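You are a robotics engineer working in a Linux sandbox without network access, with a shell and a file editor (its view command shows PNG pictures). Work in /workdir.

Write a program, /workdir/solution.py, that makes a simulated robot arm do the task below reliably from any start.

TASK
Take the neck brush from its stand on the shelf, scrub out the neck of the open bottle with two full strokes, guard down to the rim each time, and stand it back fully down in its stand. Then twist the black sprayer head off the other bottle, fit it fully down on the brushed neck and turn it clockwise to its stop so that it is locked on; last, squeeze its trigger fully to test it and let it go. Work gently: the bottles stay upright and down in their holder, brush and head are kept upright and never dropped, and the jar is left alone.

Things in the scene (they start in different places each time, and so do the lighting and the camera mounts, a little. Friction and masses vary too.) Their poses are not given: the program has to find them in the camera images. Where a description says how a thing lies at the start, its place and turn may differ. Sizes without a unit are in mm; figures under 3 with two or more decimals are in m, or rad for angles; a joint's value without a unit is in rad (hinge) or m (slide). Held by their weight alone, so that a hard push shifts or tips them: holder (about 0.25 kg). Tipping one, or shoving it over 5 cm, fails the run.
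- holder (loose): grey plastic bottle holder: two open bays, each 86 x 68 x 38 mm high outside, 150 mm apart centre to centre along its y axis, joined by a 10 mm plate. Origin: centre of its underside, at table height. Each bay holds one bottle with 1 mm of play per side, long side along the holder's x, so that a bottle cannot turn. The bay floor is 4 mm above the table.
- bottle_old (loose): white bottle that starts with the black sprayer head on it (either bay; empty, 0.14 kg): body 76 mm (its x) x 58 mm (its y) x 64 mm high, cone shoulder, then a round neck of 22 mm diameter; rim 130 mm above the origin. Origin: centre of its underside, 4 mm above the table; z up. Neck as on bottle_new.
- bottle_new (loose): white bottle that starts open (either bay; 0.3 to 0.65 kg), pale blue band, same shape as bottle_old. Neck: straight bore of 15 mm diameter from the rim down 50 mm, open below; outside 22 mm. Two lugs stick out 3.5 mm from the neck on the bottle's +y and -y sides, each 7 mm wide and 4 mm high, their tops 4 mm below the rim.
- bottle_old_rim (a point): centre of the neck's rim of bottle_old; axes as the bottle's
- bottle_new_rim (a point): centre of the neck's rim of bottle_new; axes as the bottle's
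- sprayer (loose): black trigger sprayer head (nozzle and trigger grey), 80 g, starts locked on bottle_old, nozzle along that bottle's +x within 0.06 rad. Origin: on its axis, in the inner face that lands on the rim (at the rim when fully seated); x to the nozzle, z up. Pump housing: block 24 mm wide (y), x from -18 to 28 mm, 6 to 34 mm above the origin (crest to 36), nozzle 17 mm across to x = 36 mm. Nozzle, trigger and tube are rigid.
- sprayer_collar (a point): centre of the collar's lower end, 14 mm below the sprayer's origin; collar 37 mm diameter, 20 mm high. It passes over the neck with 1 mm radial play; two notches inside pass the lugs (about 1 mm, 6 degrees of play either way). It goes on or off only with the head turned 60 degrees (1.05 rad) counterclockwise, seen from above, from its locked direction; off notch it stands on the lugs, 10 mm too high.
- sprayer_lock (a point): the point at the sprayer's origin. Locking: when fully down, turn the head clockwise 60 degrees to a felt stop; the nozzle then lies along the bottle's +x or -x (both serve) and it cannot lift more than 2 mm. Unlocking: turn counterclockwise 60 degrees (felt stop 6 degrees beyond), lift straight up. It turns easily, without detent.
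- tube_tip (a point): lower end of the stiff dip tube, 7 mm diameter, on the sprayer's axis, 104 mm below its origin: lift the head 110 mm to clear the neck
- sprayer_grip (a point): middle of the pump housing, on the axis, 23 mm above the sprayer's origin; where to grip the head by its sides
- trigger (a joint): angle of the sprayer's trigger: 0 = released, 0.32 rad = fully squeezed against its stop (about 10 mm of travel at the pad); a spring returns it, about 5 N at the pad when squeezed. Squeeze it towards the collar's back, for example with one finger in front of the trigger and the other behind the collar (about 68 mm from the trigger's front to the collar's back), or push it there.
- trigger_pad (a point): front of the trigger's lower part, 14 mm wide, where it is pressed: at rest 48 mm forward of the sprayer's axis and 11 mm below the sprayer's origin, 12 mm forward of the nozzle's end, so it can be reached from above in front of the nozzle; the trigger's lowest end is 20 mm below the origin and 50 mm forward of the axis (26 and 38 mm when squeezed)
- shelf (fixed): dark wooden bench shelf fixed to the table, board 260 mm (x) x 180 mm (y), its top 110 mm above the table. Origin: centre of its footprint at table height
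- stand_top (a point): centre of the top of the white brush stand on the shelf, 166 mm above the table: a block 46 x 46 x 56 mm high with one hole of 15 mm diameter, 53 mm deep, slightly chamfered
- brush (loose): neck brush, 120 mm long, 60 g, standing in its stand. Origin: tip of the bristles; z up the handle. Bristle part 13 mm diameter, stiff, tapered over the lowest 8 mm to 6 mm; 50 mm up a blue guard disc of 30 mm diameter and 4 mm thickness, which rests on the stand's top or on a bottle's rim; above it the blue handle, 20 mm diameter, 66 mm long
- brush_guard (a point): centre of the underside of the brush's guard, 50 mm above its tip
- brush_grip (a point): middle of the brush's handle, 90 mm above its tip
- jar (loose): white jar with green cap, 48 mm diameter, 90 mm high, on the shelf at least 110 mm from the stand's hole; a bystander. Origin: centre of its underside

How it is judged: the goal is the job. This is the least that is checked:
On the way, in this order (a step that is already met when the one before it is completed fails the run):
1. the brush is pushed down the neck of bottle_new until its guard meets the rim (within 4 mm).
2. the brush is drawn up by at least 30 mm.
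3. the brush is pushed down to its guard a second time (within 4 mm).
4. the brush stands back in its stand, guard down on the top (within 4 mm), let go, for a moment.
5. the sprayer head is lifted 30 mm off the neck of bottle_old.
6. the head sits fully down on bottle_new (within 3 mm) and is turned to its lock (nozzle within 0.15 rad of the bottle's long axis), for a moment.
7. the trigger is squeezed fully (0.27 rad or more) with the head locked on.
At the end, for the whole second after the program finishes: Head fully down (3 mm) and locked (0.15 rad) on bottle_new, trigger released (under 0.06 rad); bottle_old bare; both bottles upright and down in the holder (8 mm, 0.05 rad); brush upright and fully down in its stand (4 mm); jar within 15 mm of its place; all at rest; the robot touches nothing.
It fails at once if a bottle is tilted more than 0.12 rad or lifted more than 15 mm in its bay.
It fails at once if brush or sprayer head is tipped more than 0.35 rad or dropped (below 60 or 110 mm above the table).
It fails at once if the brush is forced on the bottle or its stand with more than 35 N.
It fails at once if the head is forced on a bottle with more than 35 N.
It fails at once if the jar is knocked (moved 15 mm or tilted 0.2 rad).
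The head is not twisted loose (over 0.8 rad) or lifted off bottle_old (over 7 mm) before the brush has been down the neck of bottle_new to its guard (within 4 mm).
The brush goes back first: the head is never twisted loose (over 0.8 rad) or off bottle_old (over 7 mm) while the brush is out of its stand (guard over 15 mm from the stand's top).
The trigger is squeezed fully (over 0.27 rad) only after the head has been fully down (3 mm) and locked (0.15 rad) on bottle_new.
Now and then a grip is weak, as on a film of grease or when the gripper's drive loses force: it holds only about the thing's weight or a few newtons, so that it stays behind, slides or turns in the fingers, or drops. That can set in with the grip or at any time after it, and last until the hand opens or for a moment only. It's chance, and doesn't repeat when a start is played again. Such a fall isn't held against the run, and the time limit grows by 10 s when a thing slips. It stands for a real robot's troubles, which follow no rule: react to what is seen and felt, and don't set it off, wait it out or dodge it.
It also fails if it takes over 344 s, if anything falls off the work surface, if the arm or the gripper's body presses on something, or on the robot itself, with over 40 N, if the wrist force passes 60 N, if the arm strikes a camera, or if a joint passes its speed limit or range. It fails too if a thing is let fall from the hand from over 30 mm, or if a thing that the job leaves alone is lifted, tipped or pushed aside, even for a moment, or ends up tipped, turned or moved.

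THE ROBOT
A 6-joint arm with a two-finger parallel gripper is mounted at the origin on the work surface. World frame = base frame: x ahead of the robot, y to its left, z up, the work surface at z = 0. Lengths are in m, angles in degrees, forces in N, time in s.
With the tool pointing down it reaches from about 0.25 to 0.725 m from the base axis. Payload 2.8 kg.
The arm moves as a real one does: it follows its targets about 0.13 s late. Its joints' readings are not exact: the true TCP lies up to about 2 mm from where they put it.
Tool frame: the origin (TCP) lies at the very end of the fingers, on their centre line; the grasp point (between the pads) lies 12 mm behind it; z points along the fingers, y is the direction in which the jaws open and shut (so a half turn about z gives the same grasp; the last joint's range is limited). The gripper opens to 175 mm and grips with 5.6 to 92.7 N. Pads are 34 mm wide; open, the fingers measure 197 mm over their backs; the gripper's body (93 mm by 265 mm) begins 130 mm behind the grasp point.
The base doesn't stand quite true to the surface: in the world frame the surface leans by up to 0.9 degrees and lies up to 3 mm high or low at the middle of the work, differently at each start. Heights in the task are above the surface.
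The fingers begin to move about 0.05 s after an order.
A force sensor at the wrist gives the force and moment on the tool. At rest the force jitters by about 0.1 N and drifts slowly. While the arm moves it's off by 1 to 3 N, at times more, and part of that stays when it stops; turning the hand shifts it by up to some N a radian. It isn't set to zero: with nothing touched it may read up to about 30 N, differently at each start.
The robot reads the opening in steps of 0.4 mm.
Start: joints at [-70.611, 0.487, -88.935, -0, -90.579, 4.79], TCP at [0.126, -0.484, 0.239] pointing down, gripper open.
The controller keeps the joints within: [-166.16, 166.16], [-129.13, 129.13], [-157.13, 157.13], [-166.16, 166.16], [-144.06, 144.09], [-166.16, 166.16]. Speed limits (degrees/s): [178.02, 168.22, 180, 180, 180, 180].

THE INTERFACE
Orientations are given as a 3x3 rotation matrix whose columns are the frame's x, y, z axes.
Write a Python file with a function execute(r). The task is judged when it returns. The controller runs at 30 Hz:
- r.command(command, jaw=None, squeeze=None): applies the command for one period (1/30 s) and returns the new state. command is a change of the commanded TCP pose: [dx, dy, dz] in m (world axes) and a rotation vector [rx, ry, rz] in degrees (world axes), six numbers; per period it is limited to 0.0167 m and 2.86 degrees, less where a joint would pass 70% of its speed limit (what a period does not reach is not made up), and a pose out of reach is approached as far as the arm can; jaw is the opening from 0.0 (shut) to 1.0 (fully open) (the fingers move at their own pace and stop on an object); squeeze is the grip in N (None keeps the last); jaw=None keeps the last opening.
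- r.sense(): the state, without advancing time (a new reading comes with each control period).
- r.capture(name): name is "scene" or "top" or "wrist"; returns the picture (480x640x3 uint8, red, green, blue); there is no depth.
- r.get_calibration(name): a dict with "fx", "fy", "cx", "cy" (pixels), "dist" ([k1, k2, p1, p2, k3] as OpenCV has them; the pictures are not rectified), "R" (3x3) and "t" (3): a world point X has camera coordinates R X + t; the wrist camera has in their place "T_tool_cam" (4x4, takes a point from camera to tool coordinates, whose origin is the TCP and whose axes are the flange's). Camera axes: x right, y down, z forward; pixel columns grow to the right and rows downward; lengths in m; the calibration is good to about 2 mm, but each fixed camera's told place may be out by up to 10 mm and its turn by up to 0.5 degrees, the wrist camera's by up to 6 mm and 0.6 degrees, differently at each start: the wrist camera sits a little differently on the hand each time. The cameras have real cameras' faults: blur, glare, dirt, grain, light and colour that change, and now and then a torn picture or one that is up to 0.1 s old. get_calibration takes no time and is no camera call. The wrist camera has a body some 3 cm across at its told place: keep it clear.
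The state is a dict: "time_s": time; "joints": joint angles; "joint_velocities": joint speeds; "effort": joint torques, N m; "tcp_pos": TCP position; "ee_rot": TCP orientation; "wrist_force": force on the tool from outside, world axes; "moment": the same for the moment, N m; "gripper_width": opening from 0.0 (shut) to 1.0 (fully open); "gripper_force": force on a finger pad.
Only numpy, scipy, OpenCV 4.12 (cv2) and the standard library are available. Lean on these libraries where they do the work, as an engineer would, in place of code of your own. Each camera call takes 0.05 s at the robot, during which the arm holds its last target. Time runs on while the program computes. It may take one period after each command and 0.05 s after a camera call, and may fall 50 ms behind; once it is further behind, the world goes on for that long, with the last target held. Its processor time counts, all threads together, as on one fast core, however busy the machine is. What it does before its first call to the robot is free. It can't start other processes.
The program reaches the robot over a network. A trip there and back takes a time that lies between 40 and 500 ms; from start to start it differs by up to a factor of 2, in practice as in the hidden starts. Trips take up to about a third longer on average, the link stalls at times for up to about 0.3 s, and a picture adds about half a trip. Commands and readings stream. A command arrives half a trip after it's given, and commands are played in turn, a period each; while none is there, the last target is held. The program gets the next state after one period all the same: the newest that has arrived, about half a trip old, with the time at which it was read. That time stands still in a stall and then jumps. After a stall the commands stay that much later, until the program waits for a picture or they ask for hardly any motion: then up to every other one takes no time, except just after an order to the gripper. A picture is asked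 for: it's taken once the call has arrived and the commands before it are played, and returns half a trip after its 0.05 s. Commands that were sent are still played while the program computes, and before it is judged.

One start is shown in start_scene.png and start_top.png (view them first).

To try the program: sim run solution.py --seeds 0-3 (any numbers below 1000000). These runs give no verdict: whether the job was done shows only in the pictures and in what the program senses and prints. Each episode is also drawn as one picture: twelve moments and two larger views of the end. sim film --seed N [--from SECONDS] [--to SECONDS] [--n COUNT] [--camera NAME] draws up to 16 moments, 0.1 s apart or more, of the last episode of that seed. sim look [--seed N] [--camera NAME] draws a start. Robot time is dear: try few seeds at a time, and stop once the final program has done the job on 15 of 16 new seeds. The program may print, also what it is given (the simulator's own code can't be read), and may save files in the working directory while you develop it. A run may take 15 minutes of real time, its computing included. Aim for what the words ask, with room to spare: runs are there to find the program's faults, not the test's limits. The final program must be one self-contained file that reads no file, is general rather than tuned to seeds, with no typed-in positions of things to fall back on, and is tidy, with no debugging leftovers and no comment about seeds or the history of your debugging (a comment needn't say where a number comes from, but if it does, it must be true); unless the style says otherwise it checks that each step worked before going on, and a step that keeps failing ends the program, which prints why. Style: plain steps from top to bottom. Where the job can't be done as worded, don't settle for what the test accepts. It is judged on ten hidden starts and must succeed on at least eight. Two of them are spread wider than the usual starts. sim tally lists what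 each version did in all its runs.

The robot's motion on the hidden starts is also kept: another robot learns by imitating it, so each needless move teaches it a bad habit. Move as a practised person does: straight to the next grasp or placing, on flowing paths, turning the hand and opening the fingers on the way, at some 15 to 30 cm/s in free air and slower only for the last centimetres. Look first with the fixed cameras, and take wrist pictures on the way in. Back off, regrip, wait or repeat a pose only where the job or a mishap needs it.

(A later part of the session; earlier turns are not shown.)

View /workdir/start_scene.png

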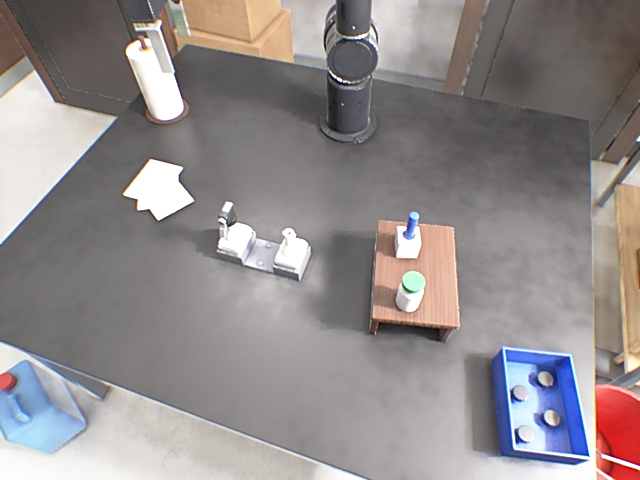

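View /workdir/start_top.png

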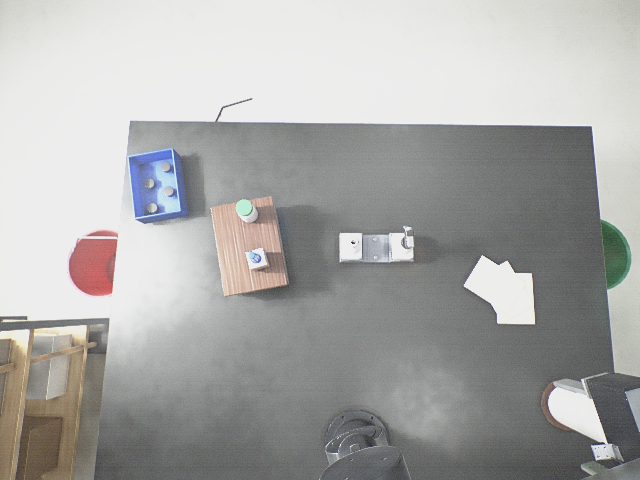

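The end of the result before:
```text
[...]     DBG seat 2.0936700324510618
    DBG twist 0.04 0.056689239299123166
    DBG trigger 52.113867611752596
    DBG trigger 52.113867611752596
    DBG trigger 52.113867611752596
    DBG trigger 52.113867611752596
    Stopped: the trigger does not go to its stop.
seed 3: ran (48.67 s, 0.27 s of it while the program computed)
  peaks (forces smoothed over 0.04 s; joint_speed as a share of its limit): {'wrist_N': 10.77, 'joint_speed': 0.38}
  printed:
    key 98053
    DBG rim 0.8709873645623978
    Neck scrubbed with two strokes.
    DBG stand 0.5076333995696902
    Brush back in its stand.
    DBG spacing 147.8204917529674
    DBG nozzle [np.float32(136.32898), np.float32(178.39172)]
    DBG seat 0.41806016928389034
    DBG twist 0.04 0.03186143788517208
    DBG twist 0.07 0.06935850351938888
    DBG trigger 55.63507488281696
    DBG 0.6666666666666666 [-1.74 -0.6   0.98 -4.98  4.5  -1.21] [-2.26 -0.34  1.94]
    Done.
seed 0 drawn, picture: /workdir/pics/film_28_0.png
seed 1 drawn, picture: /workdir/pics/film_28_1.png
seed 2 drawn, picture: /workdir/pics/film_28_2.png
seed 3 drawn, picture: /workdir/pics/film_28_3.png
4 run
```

```bash
cd /workdir; cat > v7.py <<'E'
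import pickle,sys,cv2
from mont import mont
o=[]
for k in sys.argv[1:]:
    D=pickle.load(open(f'd/r_{k}.pkl','rb'))
    im=[p for p in D['pics'] if p[0]=='wrist'][-1][1]
    o.append(cv2.resize(im[100:240,220:420,::-1],None,fx=4,fy=4,interpolation=cv2.INTER_CUBIC))
cv2.imwrite('m1.png',mont(o,2))
E
python3 v7.py 92820 119161 78372 98053; sim film --seed 2 --from 36 --to 44 --n 12 --camera wrist; python3 plot.py 78372 30 48 m2.png; python3 plot.py 119161 5 20 m3.png
```

View /workdir/m1.png

View /workdir/m2.png

View /workdir/m3.png

```text
picture: /workdir/pics/part_0_2.png
```

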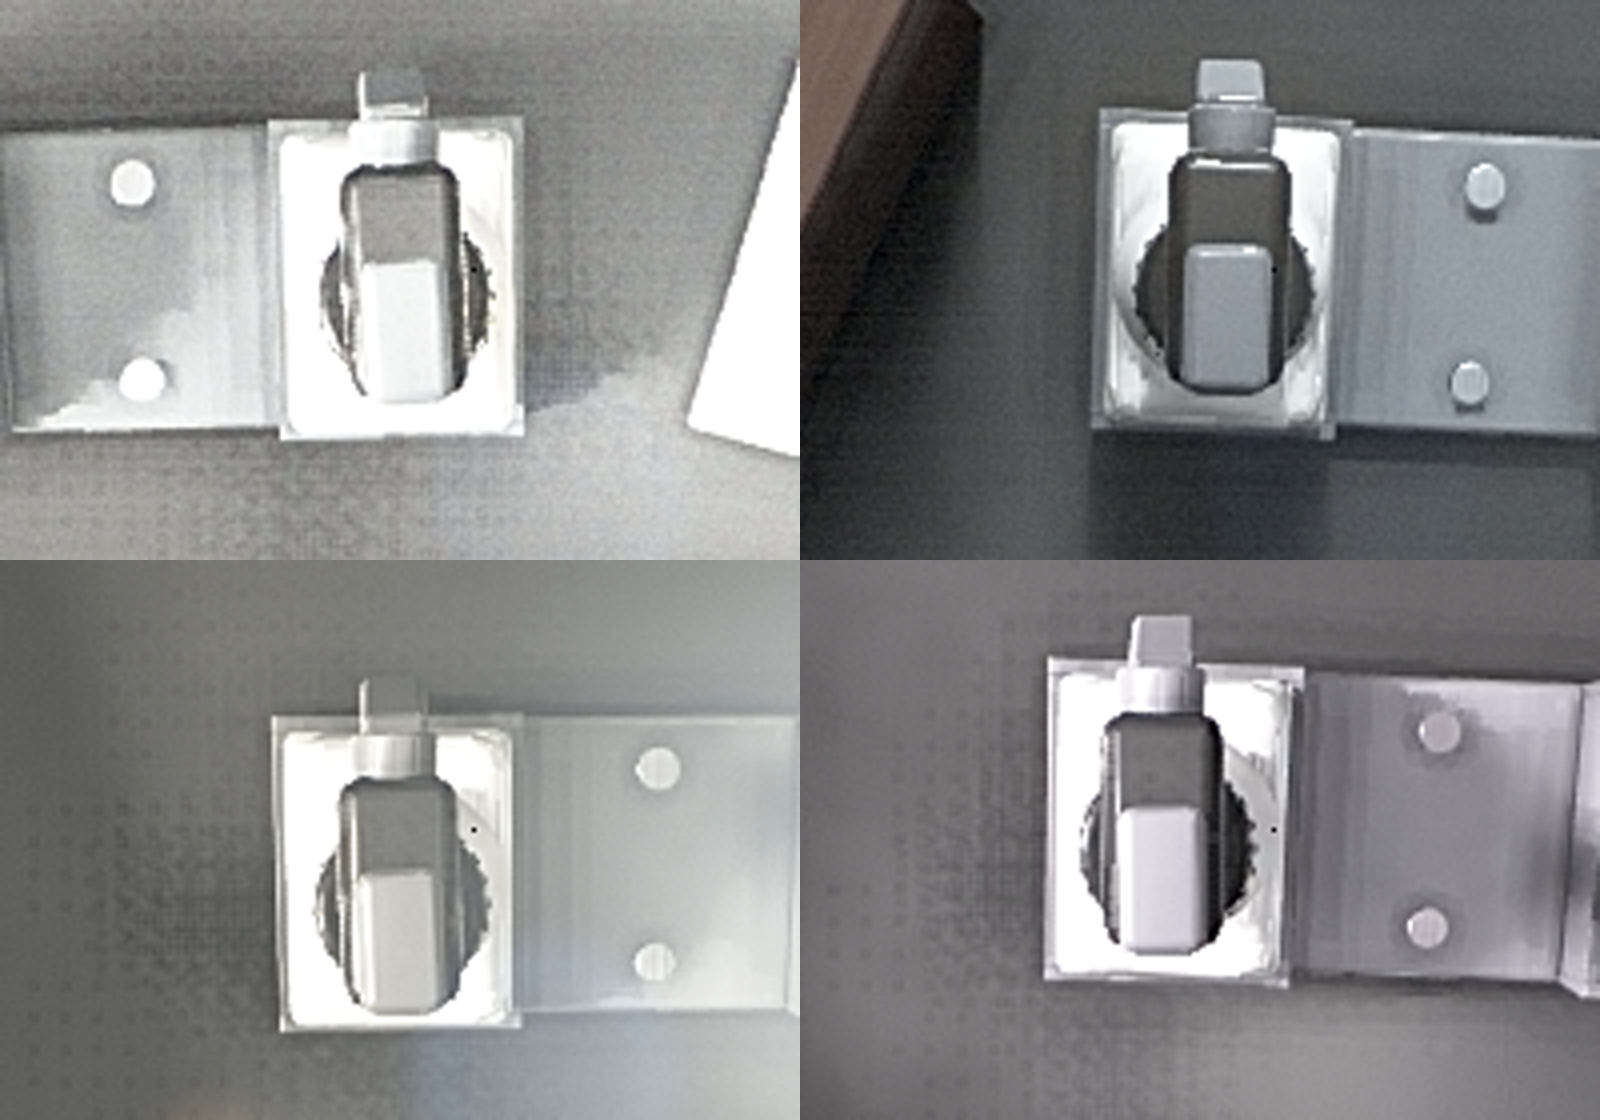

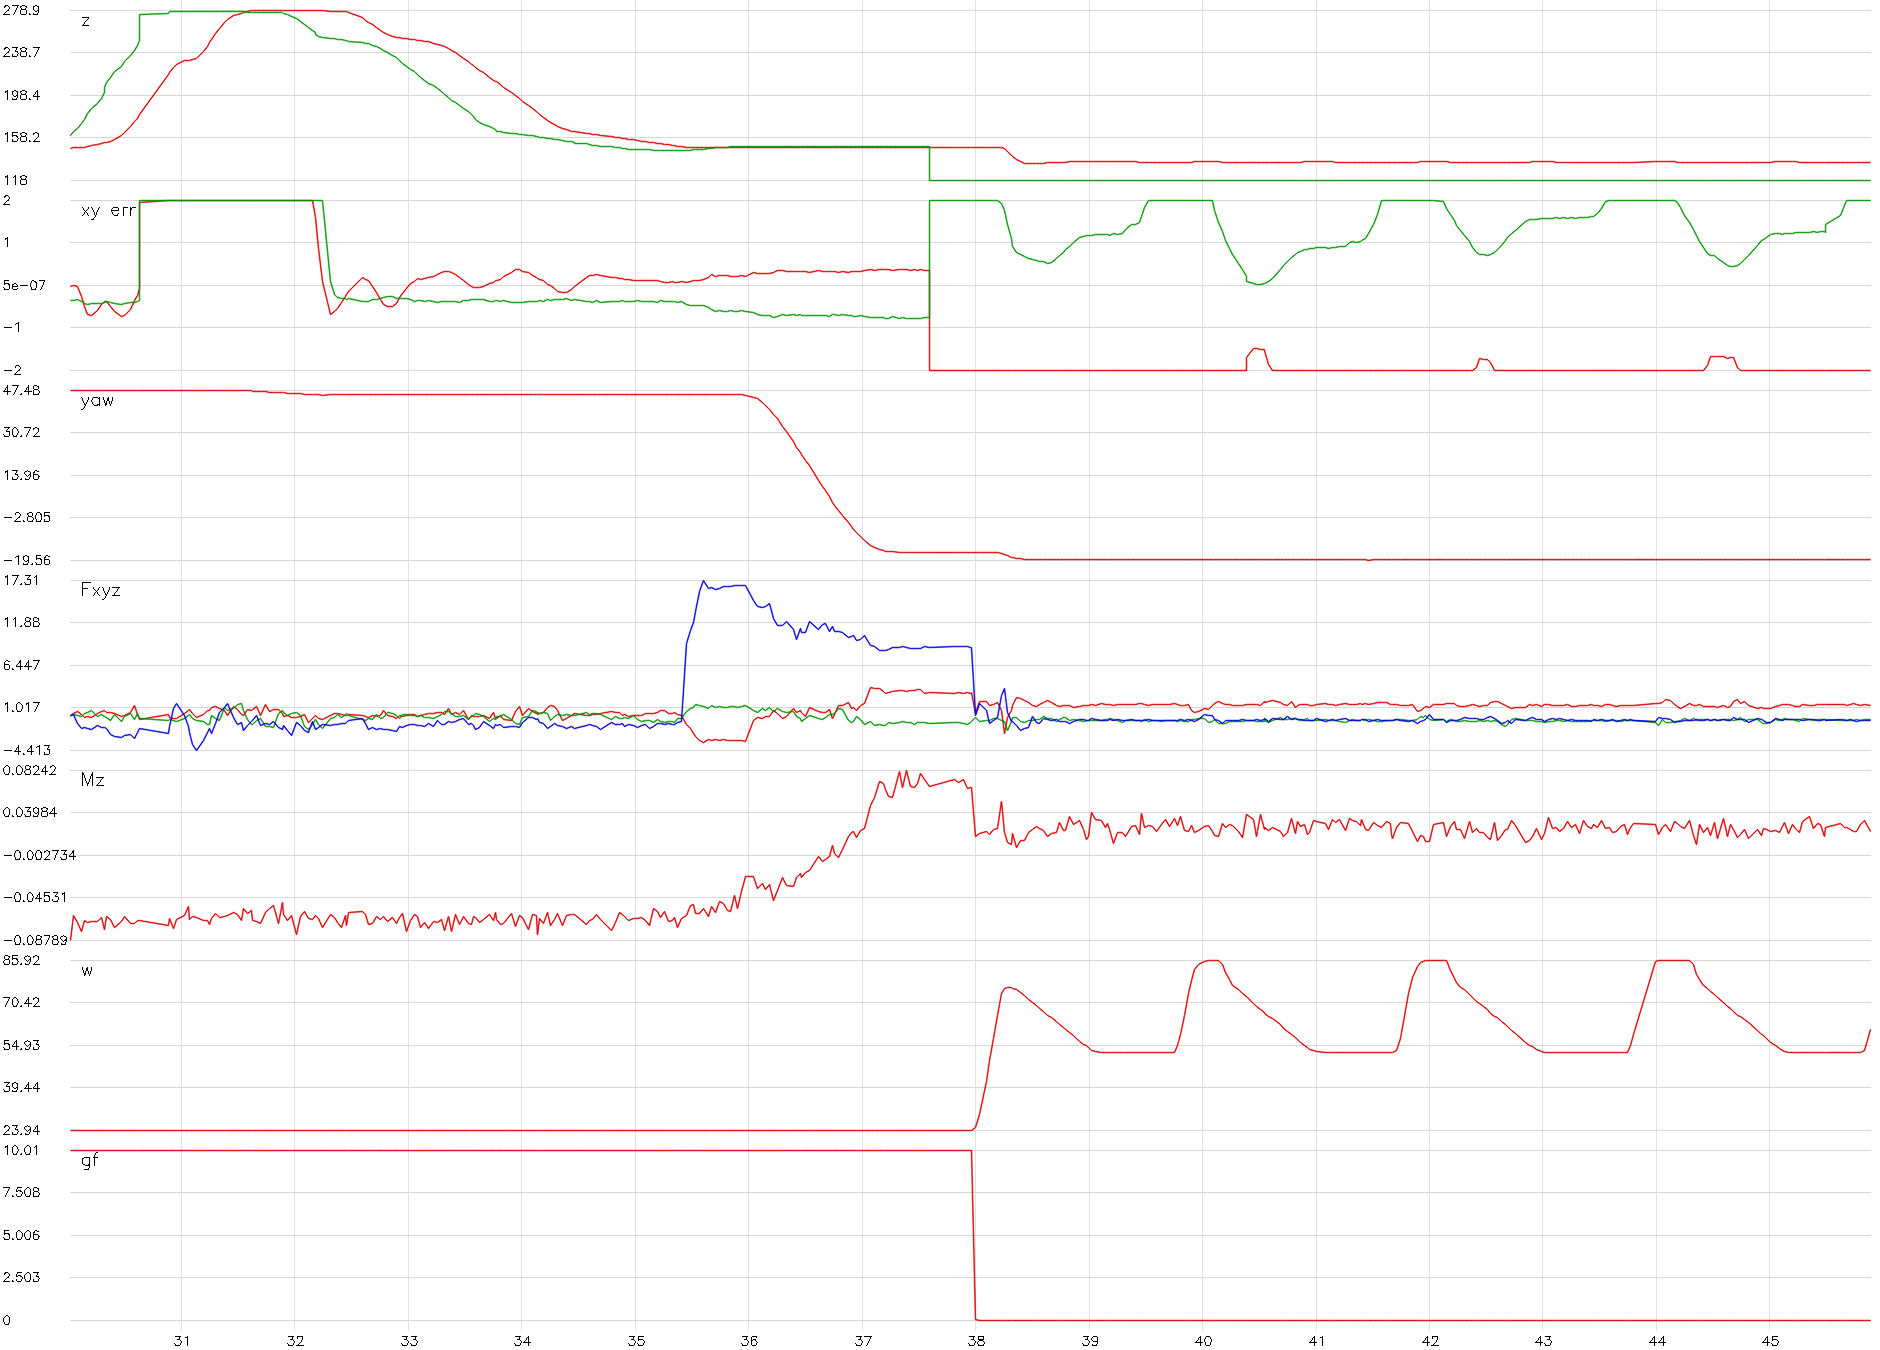

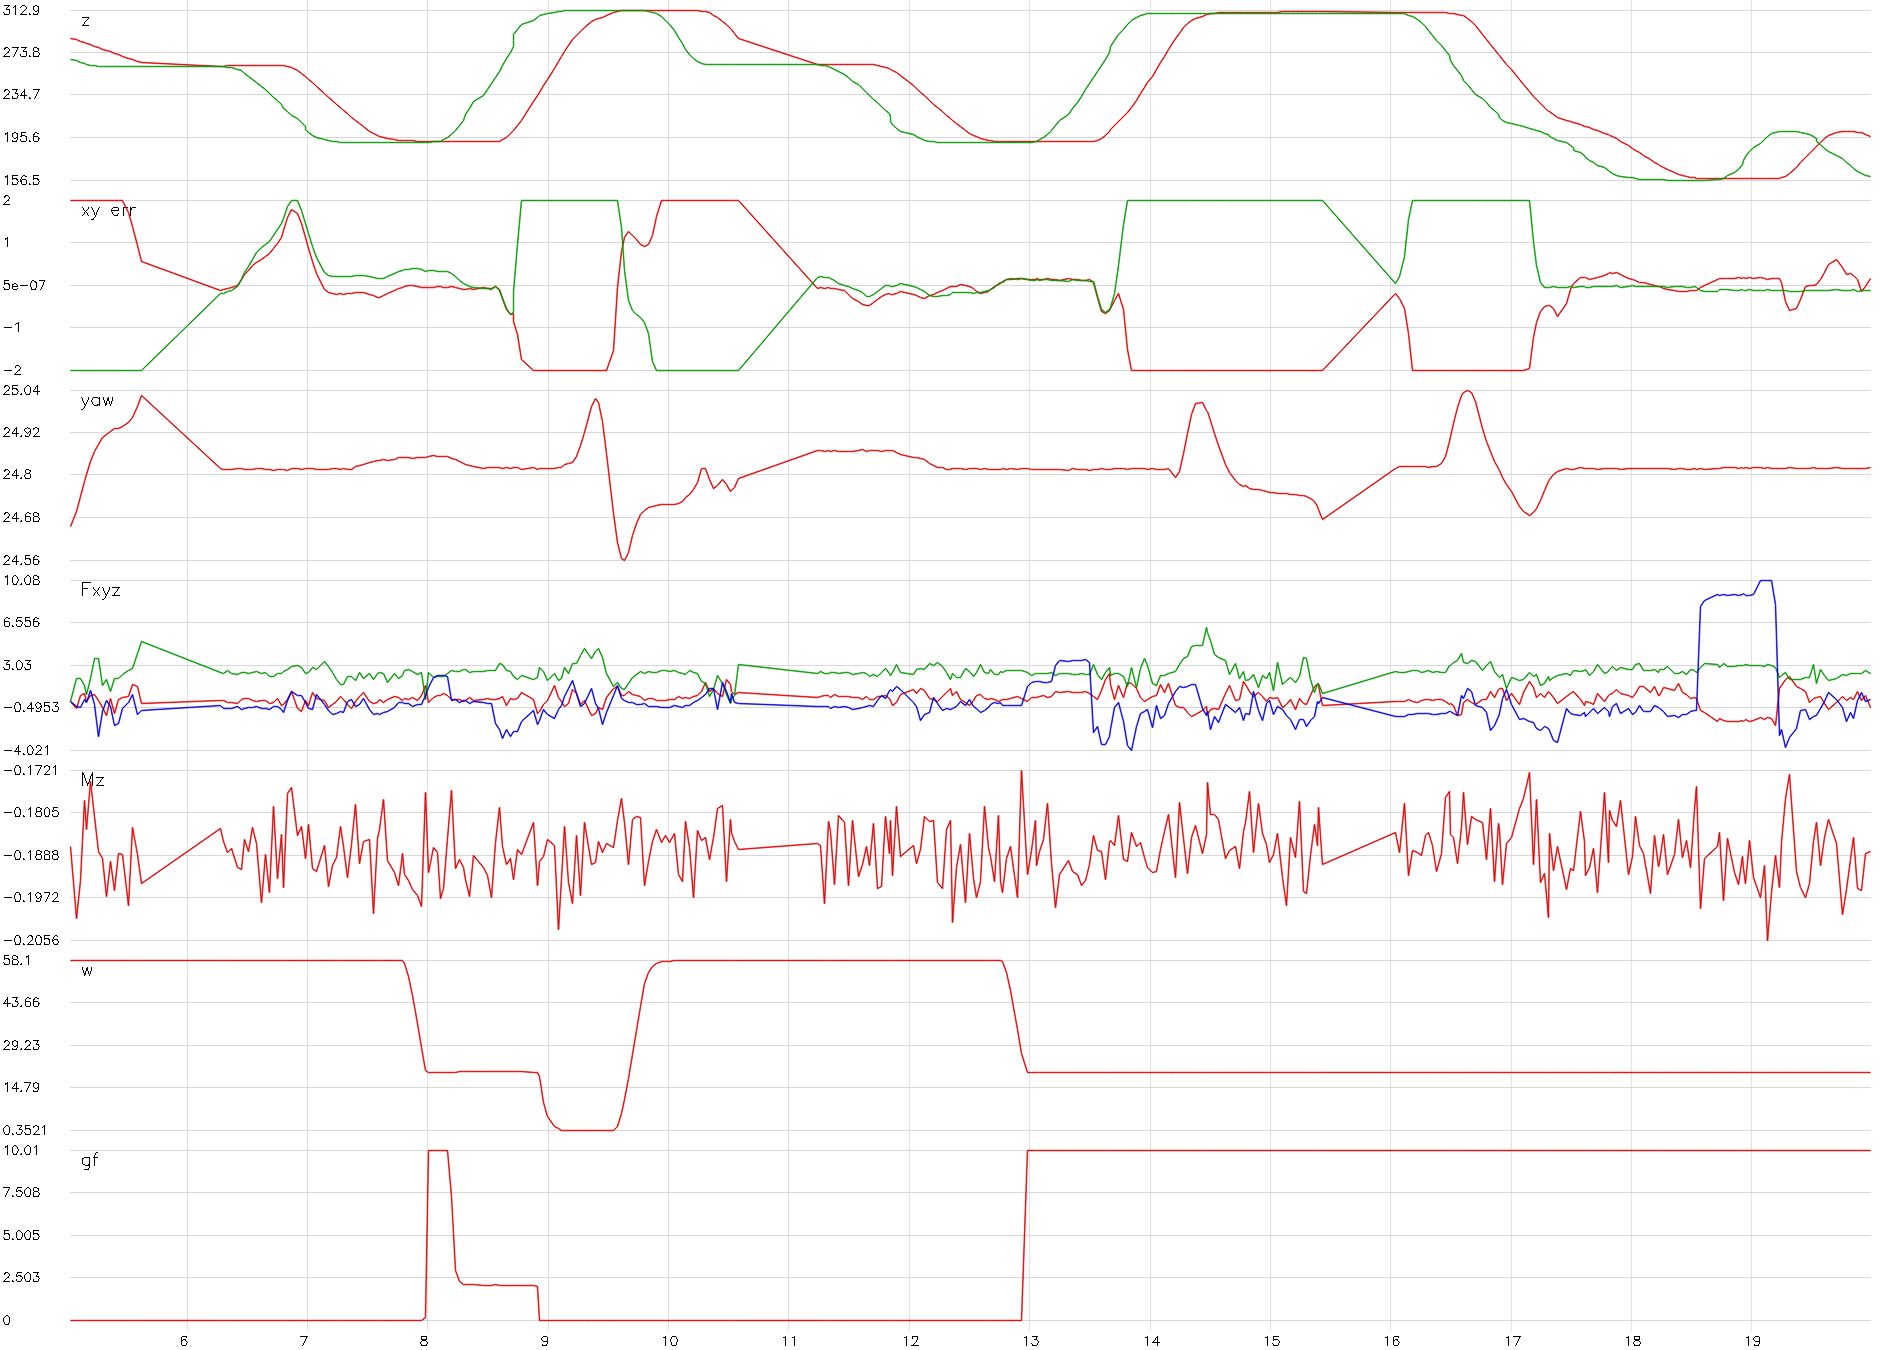

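```bash
cd /workdir; python3 - <<'E'
s=open('solution.py').read()
def rep(a,b):
    global s
    assert s.count(a)==1,a
    s=s.replace(a,b)
i=s.index('    def expect(self, name, point):'); j=s.index('    def add(self')
s=s[:i]+'''    def expect(self, name, point):
        """Say where a thing is thought to be, and forget its earlier sightings."""
        self.places[name] = point[:2].copy()
        self.sightings = [s for s in self.sightings if s[0] != name]

'''+s[j:]
rep('''        self.held = None            # width of the thing in the fingers
''','''        self.held = None            # width of the thing in the fingers
        self.squeeze = SQUEEZE
''')
rep("def step(self, target, opening=None, squeeze=None):","def step(self, target, opening=None):")
rep("squeeze=squeeze)\n","squeeze=self.squeeze)\n")
rep('''        if self.held and self.width < self.held / 2:
            self.brake()
            raise Slip("it slid out of the fingers")
''','''        """Notice a thing that is lost, and squeeze harder while the pads' force is too low."""
        if not self.held:
            return
        if self.width < self.held / 2:
            self.brake()
            raise Slip("it slid out of the fingers")
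        if self.state["gripper_force"] < 0.6 * SQUEEZE:
            self.squeeze = 5 * SQUEEZE
        elif self.state["gripper_force"] > 1.6 * SQUEEZE:
            self.squeeze = SQUEEZE
''')
rep("def hold(self, seconds, opening=None, squeeze=None):","def hold(self, seconds, opening=None):")
rep("self.step(self.target, opening, squeeze)","self.step(self.target, opening)")
i=s.index('        self.hold(0.1)\n'); j=s.index('    def press(')
s=s[:i]+'''        for _ in range(TRIES):
            self.hold(0.1)
            self.hold(0.1, opening=0.0)
            self.settle(0.7, until=firm)
            if firm():
                self.held = width
                return
            if self.width < width / 2:
                break
            self.release(width + 0.015)
            self.settle()
        raise Slip("the fingers did not close firmly on it")

    def release(self, opening=OPENING):
        self.held, self.squeeze = None, SQUEEZE
        self.hold(0.2, opening=opening)

    def reach_down(self, *legs):
        """Follow legs down round a thing with the open fingers."""
        if not self.move(*legs, until=self.bumped):
            raise Slip("the fingers ran into it")

'''+s[j:]
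rep("goal = legs[-1][0] - 0.0006 * UP","goal = legs[-1][0] - 0.0004 * UP")
i=s.index('def sight(')
s=s[:i]+'''def sight(arm, survey, name, height, finder, reach, shot=None, doubt=0.003):
    """Place a thing with the wrist camera; False if it is not there.

    A sighting further than doubt from where the thing was expected needs a second picture.
    """
    expected = previous = survey.point(name, height)
    for _ in range(3):
        shot = shot or arm.picture()
        circle = finder(survey.camera.view(shot), expected, reach)
        print("DBG sight", name, (circle.centre - expected) * 1000, round(float(circle.score), 2))
        if circle.score > 0.45:
            if apart(circle.centre, expected) < doubt:
                survey.add(name, height, shot, circle)
                return True
            if apart(circle.centre, previous) < 0.001:
                survey.expect(name, circle.centre)
                survey.add(name, height, shot, circle)
                return True
            previous = circle.centre
        shot = None
    return False


def look_on_the_way(arm, stand, new, old):
    """Swing towards the brush and take one picture of it and the open bottle."""
    middle = (stand + new) / 2
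    yaw = outward(bearing(stand - new) + np.pi / 2, middle)
    lookout = at_height(middle - 0.07 * heading(yaw), max(0.29, 0.6 * apart(stand, new)))
    halfway = (arm.pos + lookout) / 2
    halfway[:2] *= max(1, 0.36 / np.linalg.norm(halfway[:2]))
    arm.move((halfway, 0.3, (arm.yaw + yaw) / 2), (lookout, 0.3, yaw), opening=OPENING)

    shot = arm.picture()
    survey = Survey(WristCamera(arm.cal), middle)
    survey.camera.calibrate(shot)
    for name, point in (("stand", stand), ("new", new), ("head", old)):
        survey.expect(name, point)
    if not sight(arm, survey, "stand", STAND + 0.002, find_guard, 0.035, shot, doubt=0.035):
        raise Failure("the wrist camera does not see the brush")
    bore = find_bore(survey.camera.view(shot), survey.point("new", RIM), 0.025)
    print("DBG bore", (bore.centre - survey.point("new", RIM)) * 1000, bore.score)
    if bore.score > 0.6:
        survey.add("new", RIM, shot, bore)
    return survey


def look_at_hole(arm, survey, name):
    """Carry the thing in hand up and to just short of a hole, and place that hole."""
    hole = survey.point(name, MOUTH[name])
    sideways = heading(arm.yaw + np.pi / 2)
    if sideways @ (arm.pos - hole) < 0:
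        sideways = -sideways
    lookout = hole + 0.07 * sideways - 0.01 * heading(arm.yaw)
    arm.move((at_height(arm.pos, CARRY_HEIGHT), 0.17), (at_height(lookout, CARRY_HEIGHT), FAST))
    known = any(s[0] == name for s in survey.sightings)
    reach, doubt = (0.01, 0.003) if known else (0.025, 0.025)
    if not sight(arm, survey, name, MOUTH[name], find_bore, reach, doubt=doubt) and not known:
        raise Failure("the wrist camera does not see the open neck")


# ---------------------------------------------------------------- brush

def take_brush(arm, survey, name):
    """Look at the brush where it stands, in its stand or in the neck, and grip its handle."""
    mouth = MOUTH[name]
    arm.move((survey.point(name, mouth + HANDLE_TOP + 0.025), FAST))
    shot = arm.picture()
    survey.camera.calibrate(shot)
    if not sight(arm, survey, name, mouth + 0.002, find_guard, 0.012, shot):
        raise Failure("the brush does not stand where it should; it may have fallen")
    grip = survey.point(name, mouth + BRUSH_HOLD)
    arm.reach_down((grip + 0.05 * UP, 0.1), (grip, 0.1))
    arm.grip(HANDLE_WIDTH)


def insert_brush(arm, survey, name, hold, *way):
    """Follow way and lower the brush into a hole; where the hand should end, and what it felt."""
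    for _ in range(TRIES):
        down = survey.point(name, MOUTH[name] + hold)
        touch = arm.press(*way, (down + (BRISTLES + 0.035) * UP, 0.2),
                          (down + (BRISTLES + 0.004) * UP, 0.12),
                          (down + (BRISTLES - 0.010) * UP, 0.016 / arm.lag),
                          (down + 0.004 * UP, 0.07), (down, 0.02), beyond=0.005)
        print("DBG insert", name, touch and (touch.first - down[2]) * 1000, arm.state["wrist_force"] - arm.recent[0]["wrist_force"])
        if touch is None or touch.first < down[2] + BRISTLES - 0.005:
            return down, touch
        print("The bristles missed the hole; looking again.")
        look_at_hole(arm, survey, name)
        way = ()
    raise Failure("the brush does not go into the hole")


def check_guard_down(down, touch):
    if touch is None:
        raise Slip("it gave way in the fingers")
    if abs(touch.first - down[2]) > 0.005:
        raise Slip(f"its guard met the rim {(touch.first - down[2]) * 1000:+.0f} mm from where due")


def scrub_neck(arm, survey):
    """Take the brush, make two full strokes in the open neck and stand it back."""
    place, strokes = "stand", 0
    for _ in range(TRIES + 1):
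        try:
            take_brush(arm, survey, place)
            down, hold = arm.pos.copy(), BRUSH_HOLD
            if place == "stand":
                look_at_hole(arm, survey, "new")
                hold = down[2] - survey.point("stand", STAND)[2]
                place = "new"
                down, touch = insert_brush(arm, survey, "new", hold)
                check_guard_down(down, touch)
                down[2], strokes = touch.first - 0.0003, 1
            while strokes < 2:
                arm.move((down + 0.043 * UP, 0.12), ease=0.25)
                touch = arm.press((down + 0.003 * UP, 0.1), (down, 0.02), beyond=0.004)
                check_guard_down(down, touch)
                strokes += 1

            stand = survey.point("stand", STAND)
            arm.move((at_height(down, CARRY_HEIGHT), 0.17), (at_height(stand, CARRY_HEIGHT), FAST))
            insert_brush(arm, survey, "stand", hold)
            arm.release()
            print("Neck scrubbed twice; brush back in its stand.")
            return
        except Slip as slip:
            print(f"Gripping the brush again: {slip}.")
            arm.release()
            clear = max(arm.pos[2], MOUTH[place] + HANDLE_TOP + 0.025)
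            arm.move((at_height(arm.pos, clear), 0.15))
    raise Failure("the brush keeps slipping")


# ---------------------------------------------------------------- head

def look_at_head(arm, survey, yaw, clear):
    """Rise to the height clear, go and look straight down on the head, and place it."""
    lookout = survey.point("head", RIM + 0.095) - 0.06 * heading(yaw)
    arm.move((at_height(arm.pos, max(arm.pos[2], clear)), 0.17), (lookout, FAST, yaw))
    shot = arm.picture()
    survey.camera.calibrate(shot)
    if not sight(arm, survey, "head", RIM, partial(find_collar, head_yaw=yaw), 0.025, shot, 0.025):
        raise Failure("the head is not on its bottle; it may have fallen")
    return shot


def survey_holder(arm, survey):
    """Come over from the stand and place the head and the brushed neck.

    Returns the hand's yaw for gripping the locked head, and the direction of its nozzle.
    """
    def long_axis():
        head, neck = survey.point("head", RIM), survey.point("new", RIM)
        return outward(bearing(neck - head) + np.pi / 2, head)

    shot = look_at_head(arm, survey, long_axis(), STAND + HANDLE_TOP + 0.035)
    sight(arm, survey, "new", RIM, find_bore, 0.01, shot)
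    head, yaw = survey.point("head", RIM), long_axis()
    print("DBG spacing", apart(head, survey.point("new", RIM)) * 1000)
    if abs(apart(head, survey.point("new", RIM)) - BAY_SPACING) > 0.006:
        raise Failure("the head and the open neck are not a bay apart")

    # Only at the nozzle's end does the dark housing show between two strips of white bottle.
    view = survey.camera.view(shot)
    housing = []
    for end in (yaw, yaw + np.pi):
        strip = brightness(view.plan(head + 0.03 * UP + 0.023 * heading(end),
                                     0.003, 0.019, 0.001, yaw)[0]).mean(axis=0)
        housing.append(np.r_[strip[:5], strip[-5:]].mean() - strip[9:-9].mean())
    print("DBG nozzle", housing)
    return yaw, yaw + np.pi * np.argmax(housing)


def regrip_head(arm, survey):
    """Loosen the fingers, feel for the collar's top and grip again at the proper height.

    Returns how far the head stands above its seat.
    """
    arm.release(HOUSING_WIDTH + 0.005)
    arm.settle()
    lowest = survey.point("head", RIM + COLLAR_TOP - 0.005)[2]
    touch = arm.press((arm.pos.copy(), 0.01), beyond=arm.pos[2] - lowest)
    if touch is None:
        raise Failure("the fingers do not find the head's collar")
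    origin = touch.first - COLLAR_TOP
    arm.move((at_height(arm.pos, origin + HEAD_HOLD), 0.04), ease=0.2)
    arm.grip(HOUSING_WIDTH)
    print("DBG regrip", (origin - survey.point("head", RIM)[2]) * 1000)
    return origin - survey.point("head", RIM)[2]


def retake_head(arm, survey, yaw):
    """Find a head that was lost over a bottle, where it may stand high, and grip it."""
    arm.release()
    look_at_head(arm, survey, yaw, RIM + 0.075)
    grip = survey.point("head", RIM + COLLAR_DEPTH + COLLAR_TOP + 0.004)
    arm.reach_down((grip + 0.04 * UP, 0.15), (grip, 0.06))
    arm.grip(HOUSING_WIDTH)
    return regrip_head(arm, survey)


def seat_head(arm, survey, notch):
    """Lower the head, held above the brushed neck or in it, until it is fully down."""
    slow = 0.008 / arm.lag
    shifts = (0.0025 * heading(notch + np.radians(a)) for a in (0, 180, 60, 240, 120, 300))
    turns = iter((0.15, -0.15))
    shift, yaw, misses = np.zeros(3), notch, 0
    while shift is not None and yaw is not None and misses < TRIES:
        seat = survey.point("new", RIM + HEAD_HOLD) + shift
        legs = [(seat + (COLLAR_DEPTH + 0.004) * UP, 0.08, yaw), (seat, slow)]
        if arm.pos[2] > seat[2] + TUBE:
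            legs = [(seat + (TUBE + 0.026) * UP, 0.15), (seat + (TUBE + 0.003) * UP, 0.1),
                    (seat + (TUBE - 0.005) * UP, slow), *legs]
        else:
            arm.move(legs[0])
            arm.settle()
        touch = arm.press(*legs, beyond=0.012)
        print("DBG seat", touch and (touch.first - seat[2]) * 1000)
        if touch and abs(touch.first - seat[2]) < 0.004:
            return at_height(seat, touch.rest)
        if touch and touch.first - seat[2] > TUBE / 2:
            print("The tube missed the neck; looking again.")
            look_at_hole(arm, survey, "new")
            misses += 1
            continue
        print("The head did not stop at its seat; feeling where it is.")
        standing = regrip_head(arm, survey)
        if standing < 0.004:
            return arm.pos.copy()
        if standing < COLLAR_DEPTH - 0.003:
            turn = next(turns, None)
            yaw = turn and notch + turn
        else:
            shift = next(shifts, None)
    raise Failure("the head does not go down on the neck")


def lock_head(arm, seat, yaw, free_twist):
    """Turn the seated head clockwise until its stop is felt; False if there is none."""
    eased = seat + 0.0008 * UP
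    for past in (0.065, 0.1, 0.135):
        arm.move((eased, 0.1), (eased, 0.1, yaw - past))
        arm.settle(0.25)
        rubbing = 0.002 * max(arm.state["wrist_force"][2] - arm.free_force, 0)
        print("DBG twist", past, arm.twist() - free_twist, rubbing)
        if arm.twist() - free_twist > 0.025 + rubbing:
            return True
    return False


def move_head(arm, survey, yaw):
    """Twist the head off its bottle, fit it on the brushed neck and lock it."""
    notch = yaw + NOTCH_TURN
    grip = survey.point("head", RIM + HEAD_HOLD)
    arm.reach_down((grip + 0.04 * UP, 0.15, yaw), (grip, 0.08))
    free_twist = arm.twist()
    arm.grip(HOUSING_WIDTH)

    carried, slipped = False, False
    for _ in range(TRIES + 1):
        try:
            standing = retake_head(arm, survey, arm.yaw) if slipped else np.inf
            if not carried:
                start = arm.pos.copy()
                over = survey.point("new", RIM + HEAD_HOLD + TUBE + 0.026)
                # A little past the notch, as the bottle follows within its bay's play.
                arm.move((start, 0.1, notch + 0.03))
                arm.move((start + 0.01 * UP, 0.025), (at_height(start, over[2]), 0.15),
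                         (over, 0.2, notch))
                carried, standing = True, np.inf
                survey.expect("head", survey.point("new", RIM))
            seat = arm.pos.copy() if standing < 0.004 else seat_head(arm, survey, notch)
            if lock_head(arm, seat, yaw, free_twist):
                print("Head locked on the brushed neck.")
                return
            arm.move((arm.pos.copy(), 0.1, notch))
            raise Slip("it turned without meeting its stop")
        except Slip as slip:
            print(f"Gripping the head again: {slip}.")
            slipped = True
    raise Failure("the head keeps slipping")


def test_trigger(arm, survey, nozzle):
    """Squeeze between trigger and collar, the hand following so that the bottle stays still."""
    wide, full = 0.086, 0.0566
    axis = survey.point("new", RIM - 0.015)
    start, end = (axis + offset * heading(nozzle) for offset in (0.0152, 0.0092))
    yaw = outward(nozzle, axis)
    yaw += np.pi / 2 if bearing(axis) - yaw > 1 else -np.pi / 2
    over = start + 0.066 * UP
    arm.release(wide)
    arm.move((at_height(arm.pos, over[2]), 0.12), (over, 0.1, yaw))
    arm.reach_down((start, 0.08))

    arm.squeeze = 14.0
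    for _ in range(TRIES):
        for share in np.linspace(0, 1, 24):
            follow = np.clip((share - 0.3) / 0.5, 0, 1)
            arm.step(np.r_[start + follow * (end - start), yaw], 0.078 - 0.028 * share)
        arm.settle(0.4, until=lambda: arm.width < full and arm.state["gripper_force"] > 11)
        at_stop = arm.width < full and arm.state["gripper_force"] > 11
        print("DBG trigger", arm.width * 1000, arm.state["gripper_force"])
        arm.move((start, 0.03), opening=wide, ease=0.2)
        if at_stop:
            arm.move((start + 0.09 * UP, 0.15))
            print("Trigger squeezed to its stop and let go.")
            return
    raise Failure("the trigger does not go to its stop")


def execute(r):
    try:
        stand, new, old = look_from_afar(r)
        arm = Arm(r)
        survey = look_on_the_way(arm, stand, new, old)
        scrub_neck(arm, survey)
        yaw, nozzle = survey_holder(arm, survey)
        move_head(arm, survey, yaw)
        test_trigger(arm, survey, nozzle)
        print("DBG", arm.lag, survey.camera.error * 1000, survey.table * 1000)
    except (Failure, Slip) as why:
        print(f"Stopped: {why}.")
'''
rep("STAND = 0.166\n",'STAND = 0.166\nMOUTH = {"stand": STAND, "new": RIM}    # of the two holes that things go into\n')
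rep("from collections import deque, namedtuple\n","from collections import deque, namedtuple\nfrom functools import partial\n")
open('solution.py','w').write(s)
E
cat solution.py rec.py > t.py; sim run t.py --seeds 4-9
```

```text
seed 4: ran (47.42 s, 0.31 s of it while the program computed)
  peaks (forces smoothed over 0.04 s; joint_speed as a share of its limit): {'wrist_N': 15.99, 'joint_speed': 0.38}
  printed:
    key 52820
    DBG sight stand [-0.65  0.79  0.  ] 0.83
    DBG bore [13.59 -7.51  0.  ] 0.6693148
    DBG sight stand [-1.26 -2.44  0.  ] 0.89
    DBG sight new [0.39 1.   0.  ] 0.87
    DBG insert new 2.239734194263349 [-1.76  1.1  16.09]
    DBG insert stand 0.40859943729806836 [ 0.06 -0.8   2.94]
    Neck scrubbed twice; brush back in its stand.
    DBG sight head [18.96 -8.76  0.  ] 0.87
    DBG sight new [2.13 0.35 0.  ] 0.92
    DBG spacing 151.31689353696632
    DBG nozzle [np.float32(152.35463), np.float32(5.3383484)]
    DBG seat -0.4174467680288785
    DBG twist 0.065 0.08864313100411887 0.02116044561222328
    Head locked on the brushed neck.
    DBG trigger 55.63507488281696 13.63669867851897
    Trigger squeezed to its stop and let go.
    DBG 0.5 [-2.46 -0.07 -6.15 -4.04  2.84  4.97] [ 2.37 -0.43  1.65]
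seed 5: ran (53.24 s, 0.32 s of it while the program computed)
  peaks (forces smoothed over 0.04 s; joint_speed as a share of its limit): {'wrist_N': 13.08, 'joint_speed': 0.38}
  printed:
    key 99276
    DBG sight stand [6.57 7.9  0.  ] 0.87
    DBG bore [ 3.75 -7.5   0.  ] 0.8303895
    DBG sight stand [-3.67 -0.63  0.  ] 0.9
    DBG sight stand [-3.85 -0.74  0.  ] 0.9
    DBG sight new [ 3.36 -2.62  0.  ] 0.92
    DBG sight new [ 1.68 -2.43  0.  ] 0.93
    DBG insert new -2.120775910315509 [-0.38  0.03  2.84]
    DBG insert stand 0.8978595994400262 [-0.99 -0.83  5.51]
    Neck scrubbed twice; brush back in its stand.
    DBG sight head [ 3.23 -9.37  0.  ] 0.9
    DBG sight new [-0.85  1.21  0.  ] 0.83
    DBG spacing 149.67415402198347
    DBG nozzle [np.float32(160.73737), np.float32(-14.868393)]
    DBG seat 0.19914024118675155
    DBG twist 0.065 0.036233742858786944 0.018618039662118398
    DBG twist 0.1 0.11714452172529155 0.018790553871002546
    Head locked on the brushed neck.
    DBG trigger 55.98719560992339 13.378100106273862
    Trigger squeezed to its stop and let go.
    DBG 0.6333333333333333 [-5.44 -1.3  -3.79 -0.01  1.33 -2.67] [-2.99 -1.13  8.02]
seed 6: ran (50.32 s, 0.31 s of it while the program computed)
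  peaks (forces smoothed over 0.04 s; joint_speed as a share of its limit): {'wrist_N': 12.86, 'joint_speed': 0.38}
  printed:
    key 75757
    DBG sight stand [-4.97  1.66  0.  ] 0.84
    DBG bore [ 8.51 -1.13  0.  ] 0.74191654
    DBG sight stand [-2.97 -2.6   0.  ] 0.85
    DBG sight stand [-2.85 -2.78  0.  ] 0.85
    DBG sight new [0.04 0.19 0.  ] 0.93
    DBG insert new -0.5262251565051335 [-0.69  0.01  4.44]
    DBG insert stand 0.9365127814757457 [-0.33 -0.94  5.81]
    Neck scrubbed twice; brush back in its stand.
    DBG sight head [ 9.67 -0.68  0.  ] 0.9
    DBG sight new [-0.03 -0.16  0.  ] 0.85
    DBG spacing 150.36345498958795
    DBG nozzle [np.float32(133.36778), np.float32(5.62059)]
    DBG seat 0.666433892219015
    DBG twist 0.065 0.025437997477105845 0.0
    Head locked on the brushed neck.
    DBG trigger 55.63507488281696 13.655425694063581
    Trigger squeezed to its stop and let go.
    DBG 0.6666666666666666 [-0.57 -2.    2.96 -4.3   2.8   1.81] [ 0.15  0.02 -0.41]
seed 7: ran (56.98 s, 0.57 s of it while the program computed)
  peaks (forces smoothed over 0.04 s; joint_speed as a share of its limit): {'wrist_N': 12.85, 'joint_speed': 0.38}
  printed:
    key 94639
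    DBG sight stand [3.89 0.31 0.  ] 0.86
    DBG bore [ 5.39 -4.49  0.  ] 0.82198995
    DBG sight stand [-0.91 -1.05  0.  ] 0.9
    Gripping the brush again: it slid out of the fingers.
    DBG sight stand [-0.07 -0.67  0.  ] 0.9
    Gripping the brush again: it slid out of the fingers.
    DBG sight stand [ 0.17 -0.31  0.  ] 0.9
    DBG sight new [ 0.17 -1.34  0.  ] 0.91
    DBG insert new 0.21644274726506652 [-0.65  0.7   3.25]
    DBG insert stand 0.9888595933029432 [-0.54 -0.91  6.19]
    Neck scrubbed twice; brush back in its stand.
    DBG sight head [ 6.31 -6.52  0.  ] 0.89
    DBG sight new [ 0.59 -2.15  0.  ] 0.92
    DBG spacing 151.2552718780169
    DBG nozzle [np.float32(153.82849), np.float32(-3.4817657)]
    DBG seat 1.098279177397743
    DBG twist 0.065 0.021068358602913978 0.0
    DBG twist 0.1 0.10432039480780049 0.0
    Head locked on the brushed neck.
    DBG trigger 55.63507488281696 13.53700804989785
    Trigger squeezed to its stop and let go.
    DBG 0.5333333333333333 [-1.11  2.48  0.13  1.79  5.05  3.3 ] [ 0.5  -4.32 12.37]
seed 8: ran (53.59 s, 0.31 s of it while the program computed)
  peaks (forces smoothed over 0.04 s; joint_speed as a share of its limit): {'wrist_N': 12.7, 'joint_speed': 0.38}
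  printed:
    key 61695
    DBG sight stand [-11.31   2.2    0.  ] 0.85
    DBG bore [5.69 2.85 0.  ] 0.8696201
    DBG sight stand [-2.52 -0.67  0.  ] 0.89
    DBG sight new [-1.41 -0.4   0.  ] 0.91
    DBG insert new 0.34023803943886155 [-0.28  0.06  2.33]
    DBG insert stand 1.0186531741762095 [-0.86  0.44  6.74]
    Neck scrubbed twice; brush back in its stand.
    DBG sight head [5.12 1.2  0.  ] 0.88
    DBG sight new [ 1.01 -2.99  0.  ] 0.92
    DBG sight new [ 0.28 -2.81  0.  ] 0.92
    DBG spacing 151.53087970949693
    DBG nozzle [np.float32(149.27765), np.float32(0.33184814)]
    DBG seat -0.011977422586934017
    DBG twist 0.065 0.02217608060584768 0.0
    DBG twist 0.1 0.11685024992049352 0.0
    Head locked on the brushed neck.
    DBG trigger 55.63507488281696 13.44656054606872
    Trigger squeezed to its stop and let go.
    DBG 0.7666666666666667 [ 0.29  2.5  -0.22  2.78  2.41 -4.24] [ 0.47 -2.42  5.61]
seed 9: ran (50.98 s, 0.28 s of it while the program computed)
  peaks (forces smoothed over 0.04 s; joint_speed as a share of its limit): {'wrist_N': 21.84, 'joint_speed': 0.38}
  printed:
    key 113129
    DBG sight stand [ 0.8  -4.94  0.  ] 0.79
    DBG bore [-5.6  -7.95  0.  ] 0.78453314
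    DBG sight stand [-1.14  0.03  0.  ] 0.88
    DBG sight new [ 0.67 -0.22  0.  ] 0.9
    DBG insert new 3.817000031184209 [-4.01  0.71 18.93]
    DBG insert stand -0.14752033310105883 [-0.8   0.04  2.7 ]
    Neck scrubbed twice; brush back in its stand.
    DBG sight head [ -4.46 -10.74   0.  ] 0.88
    DBG sight new [ 1.73 -1.24  0.  ] 0.92
    DBG spacing 152.74745258094066
    DBG nozzle [np.float32(154.53209), np.float32(5.65654)]
    DBG seat -0.49242048432376895
    DBG twist 0.065 0.04556575422328332 0.0
    Head locked on the brushed neck.
    DBG trigger 55.63507488281696 13.721288868837291
    Trigger squeezed to its stop and let go.
    DBG 0.7 [-0.13 -1.6   0.65  1.78 -5.26  1.82] [-0.56  0.96  5.88]
seed 4 drawn, picture: /workdir/pics/film_34_4.png
seed 5 drawn, picture: /workdir/pics/film_34_5.png
seed 6 drawn, picture: /workdir/pics/film_34_6.png
seed 7 drawn, picture: /workdir/pics/film_34_7.png
seed 8 drawn, picture: /workdir/pics/film_34_8.png
seed 9 drawn, picture: /workdir/pics/film_34_9.png
6 run
```

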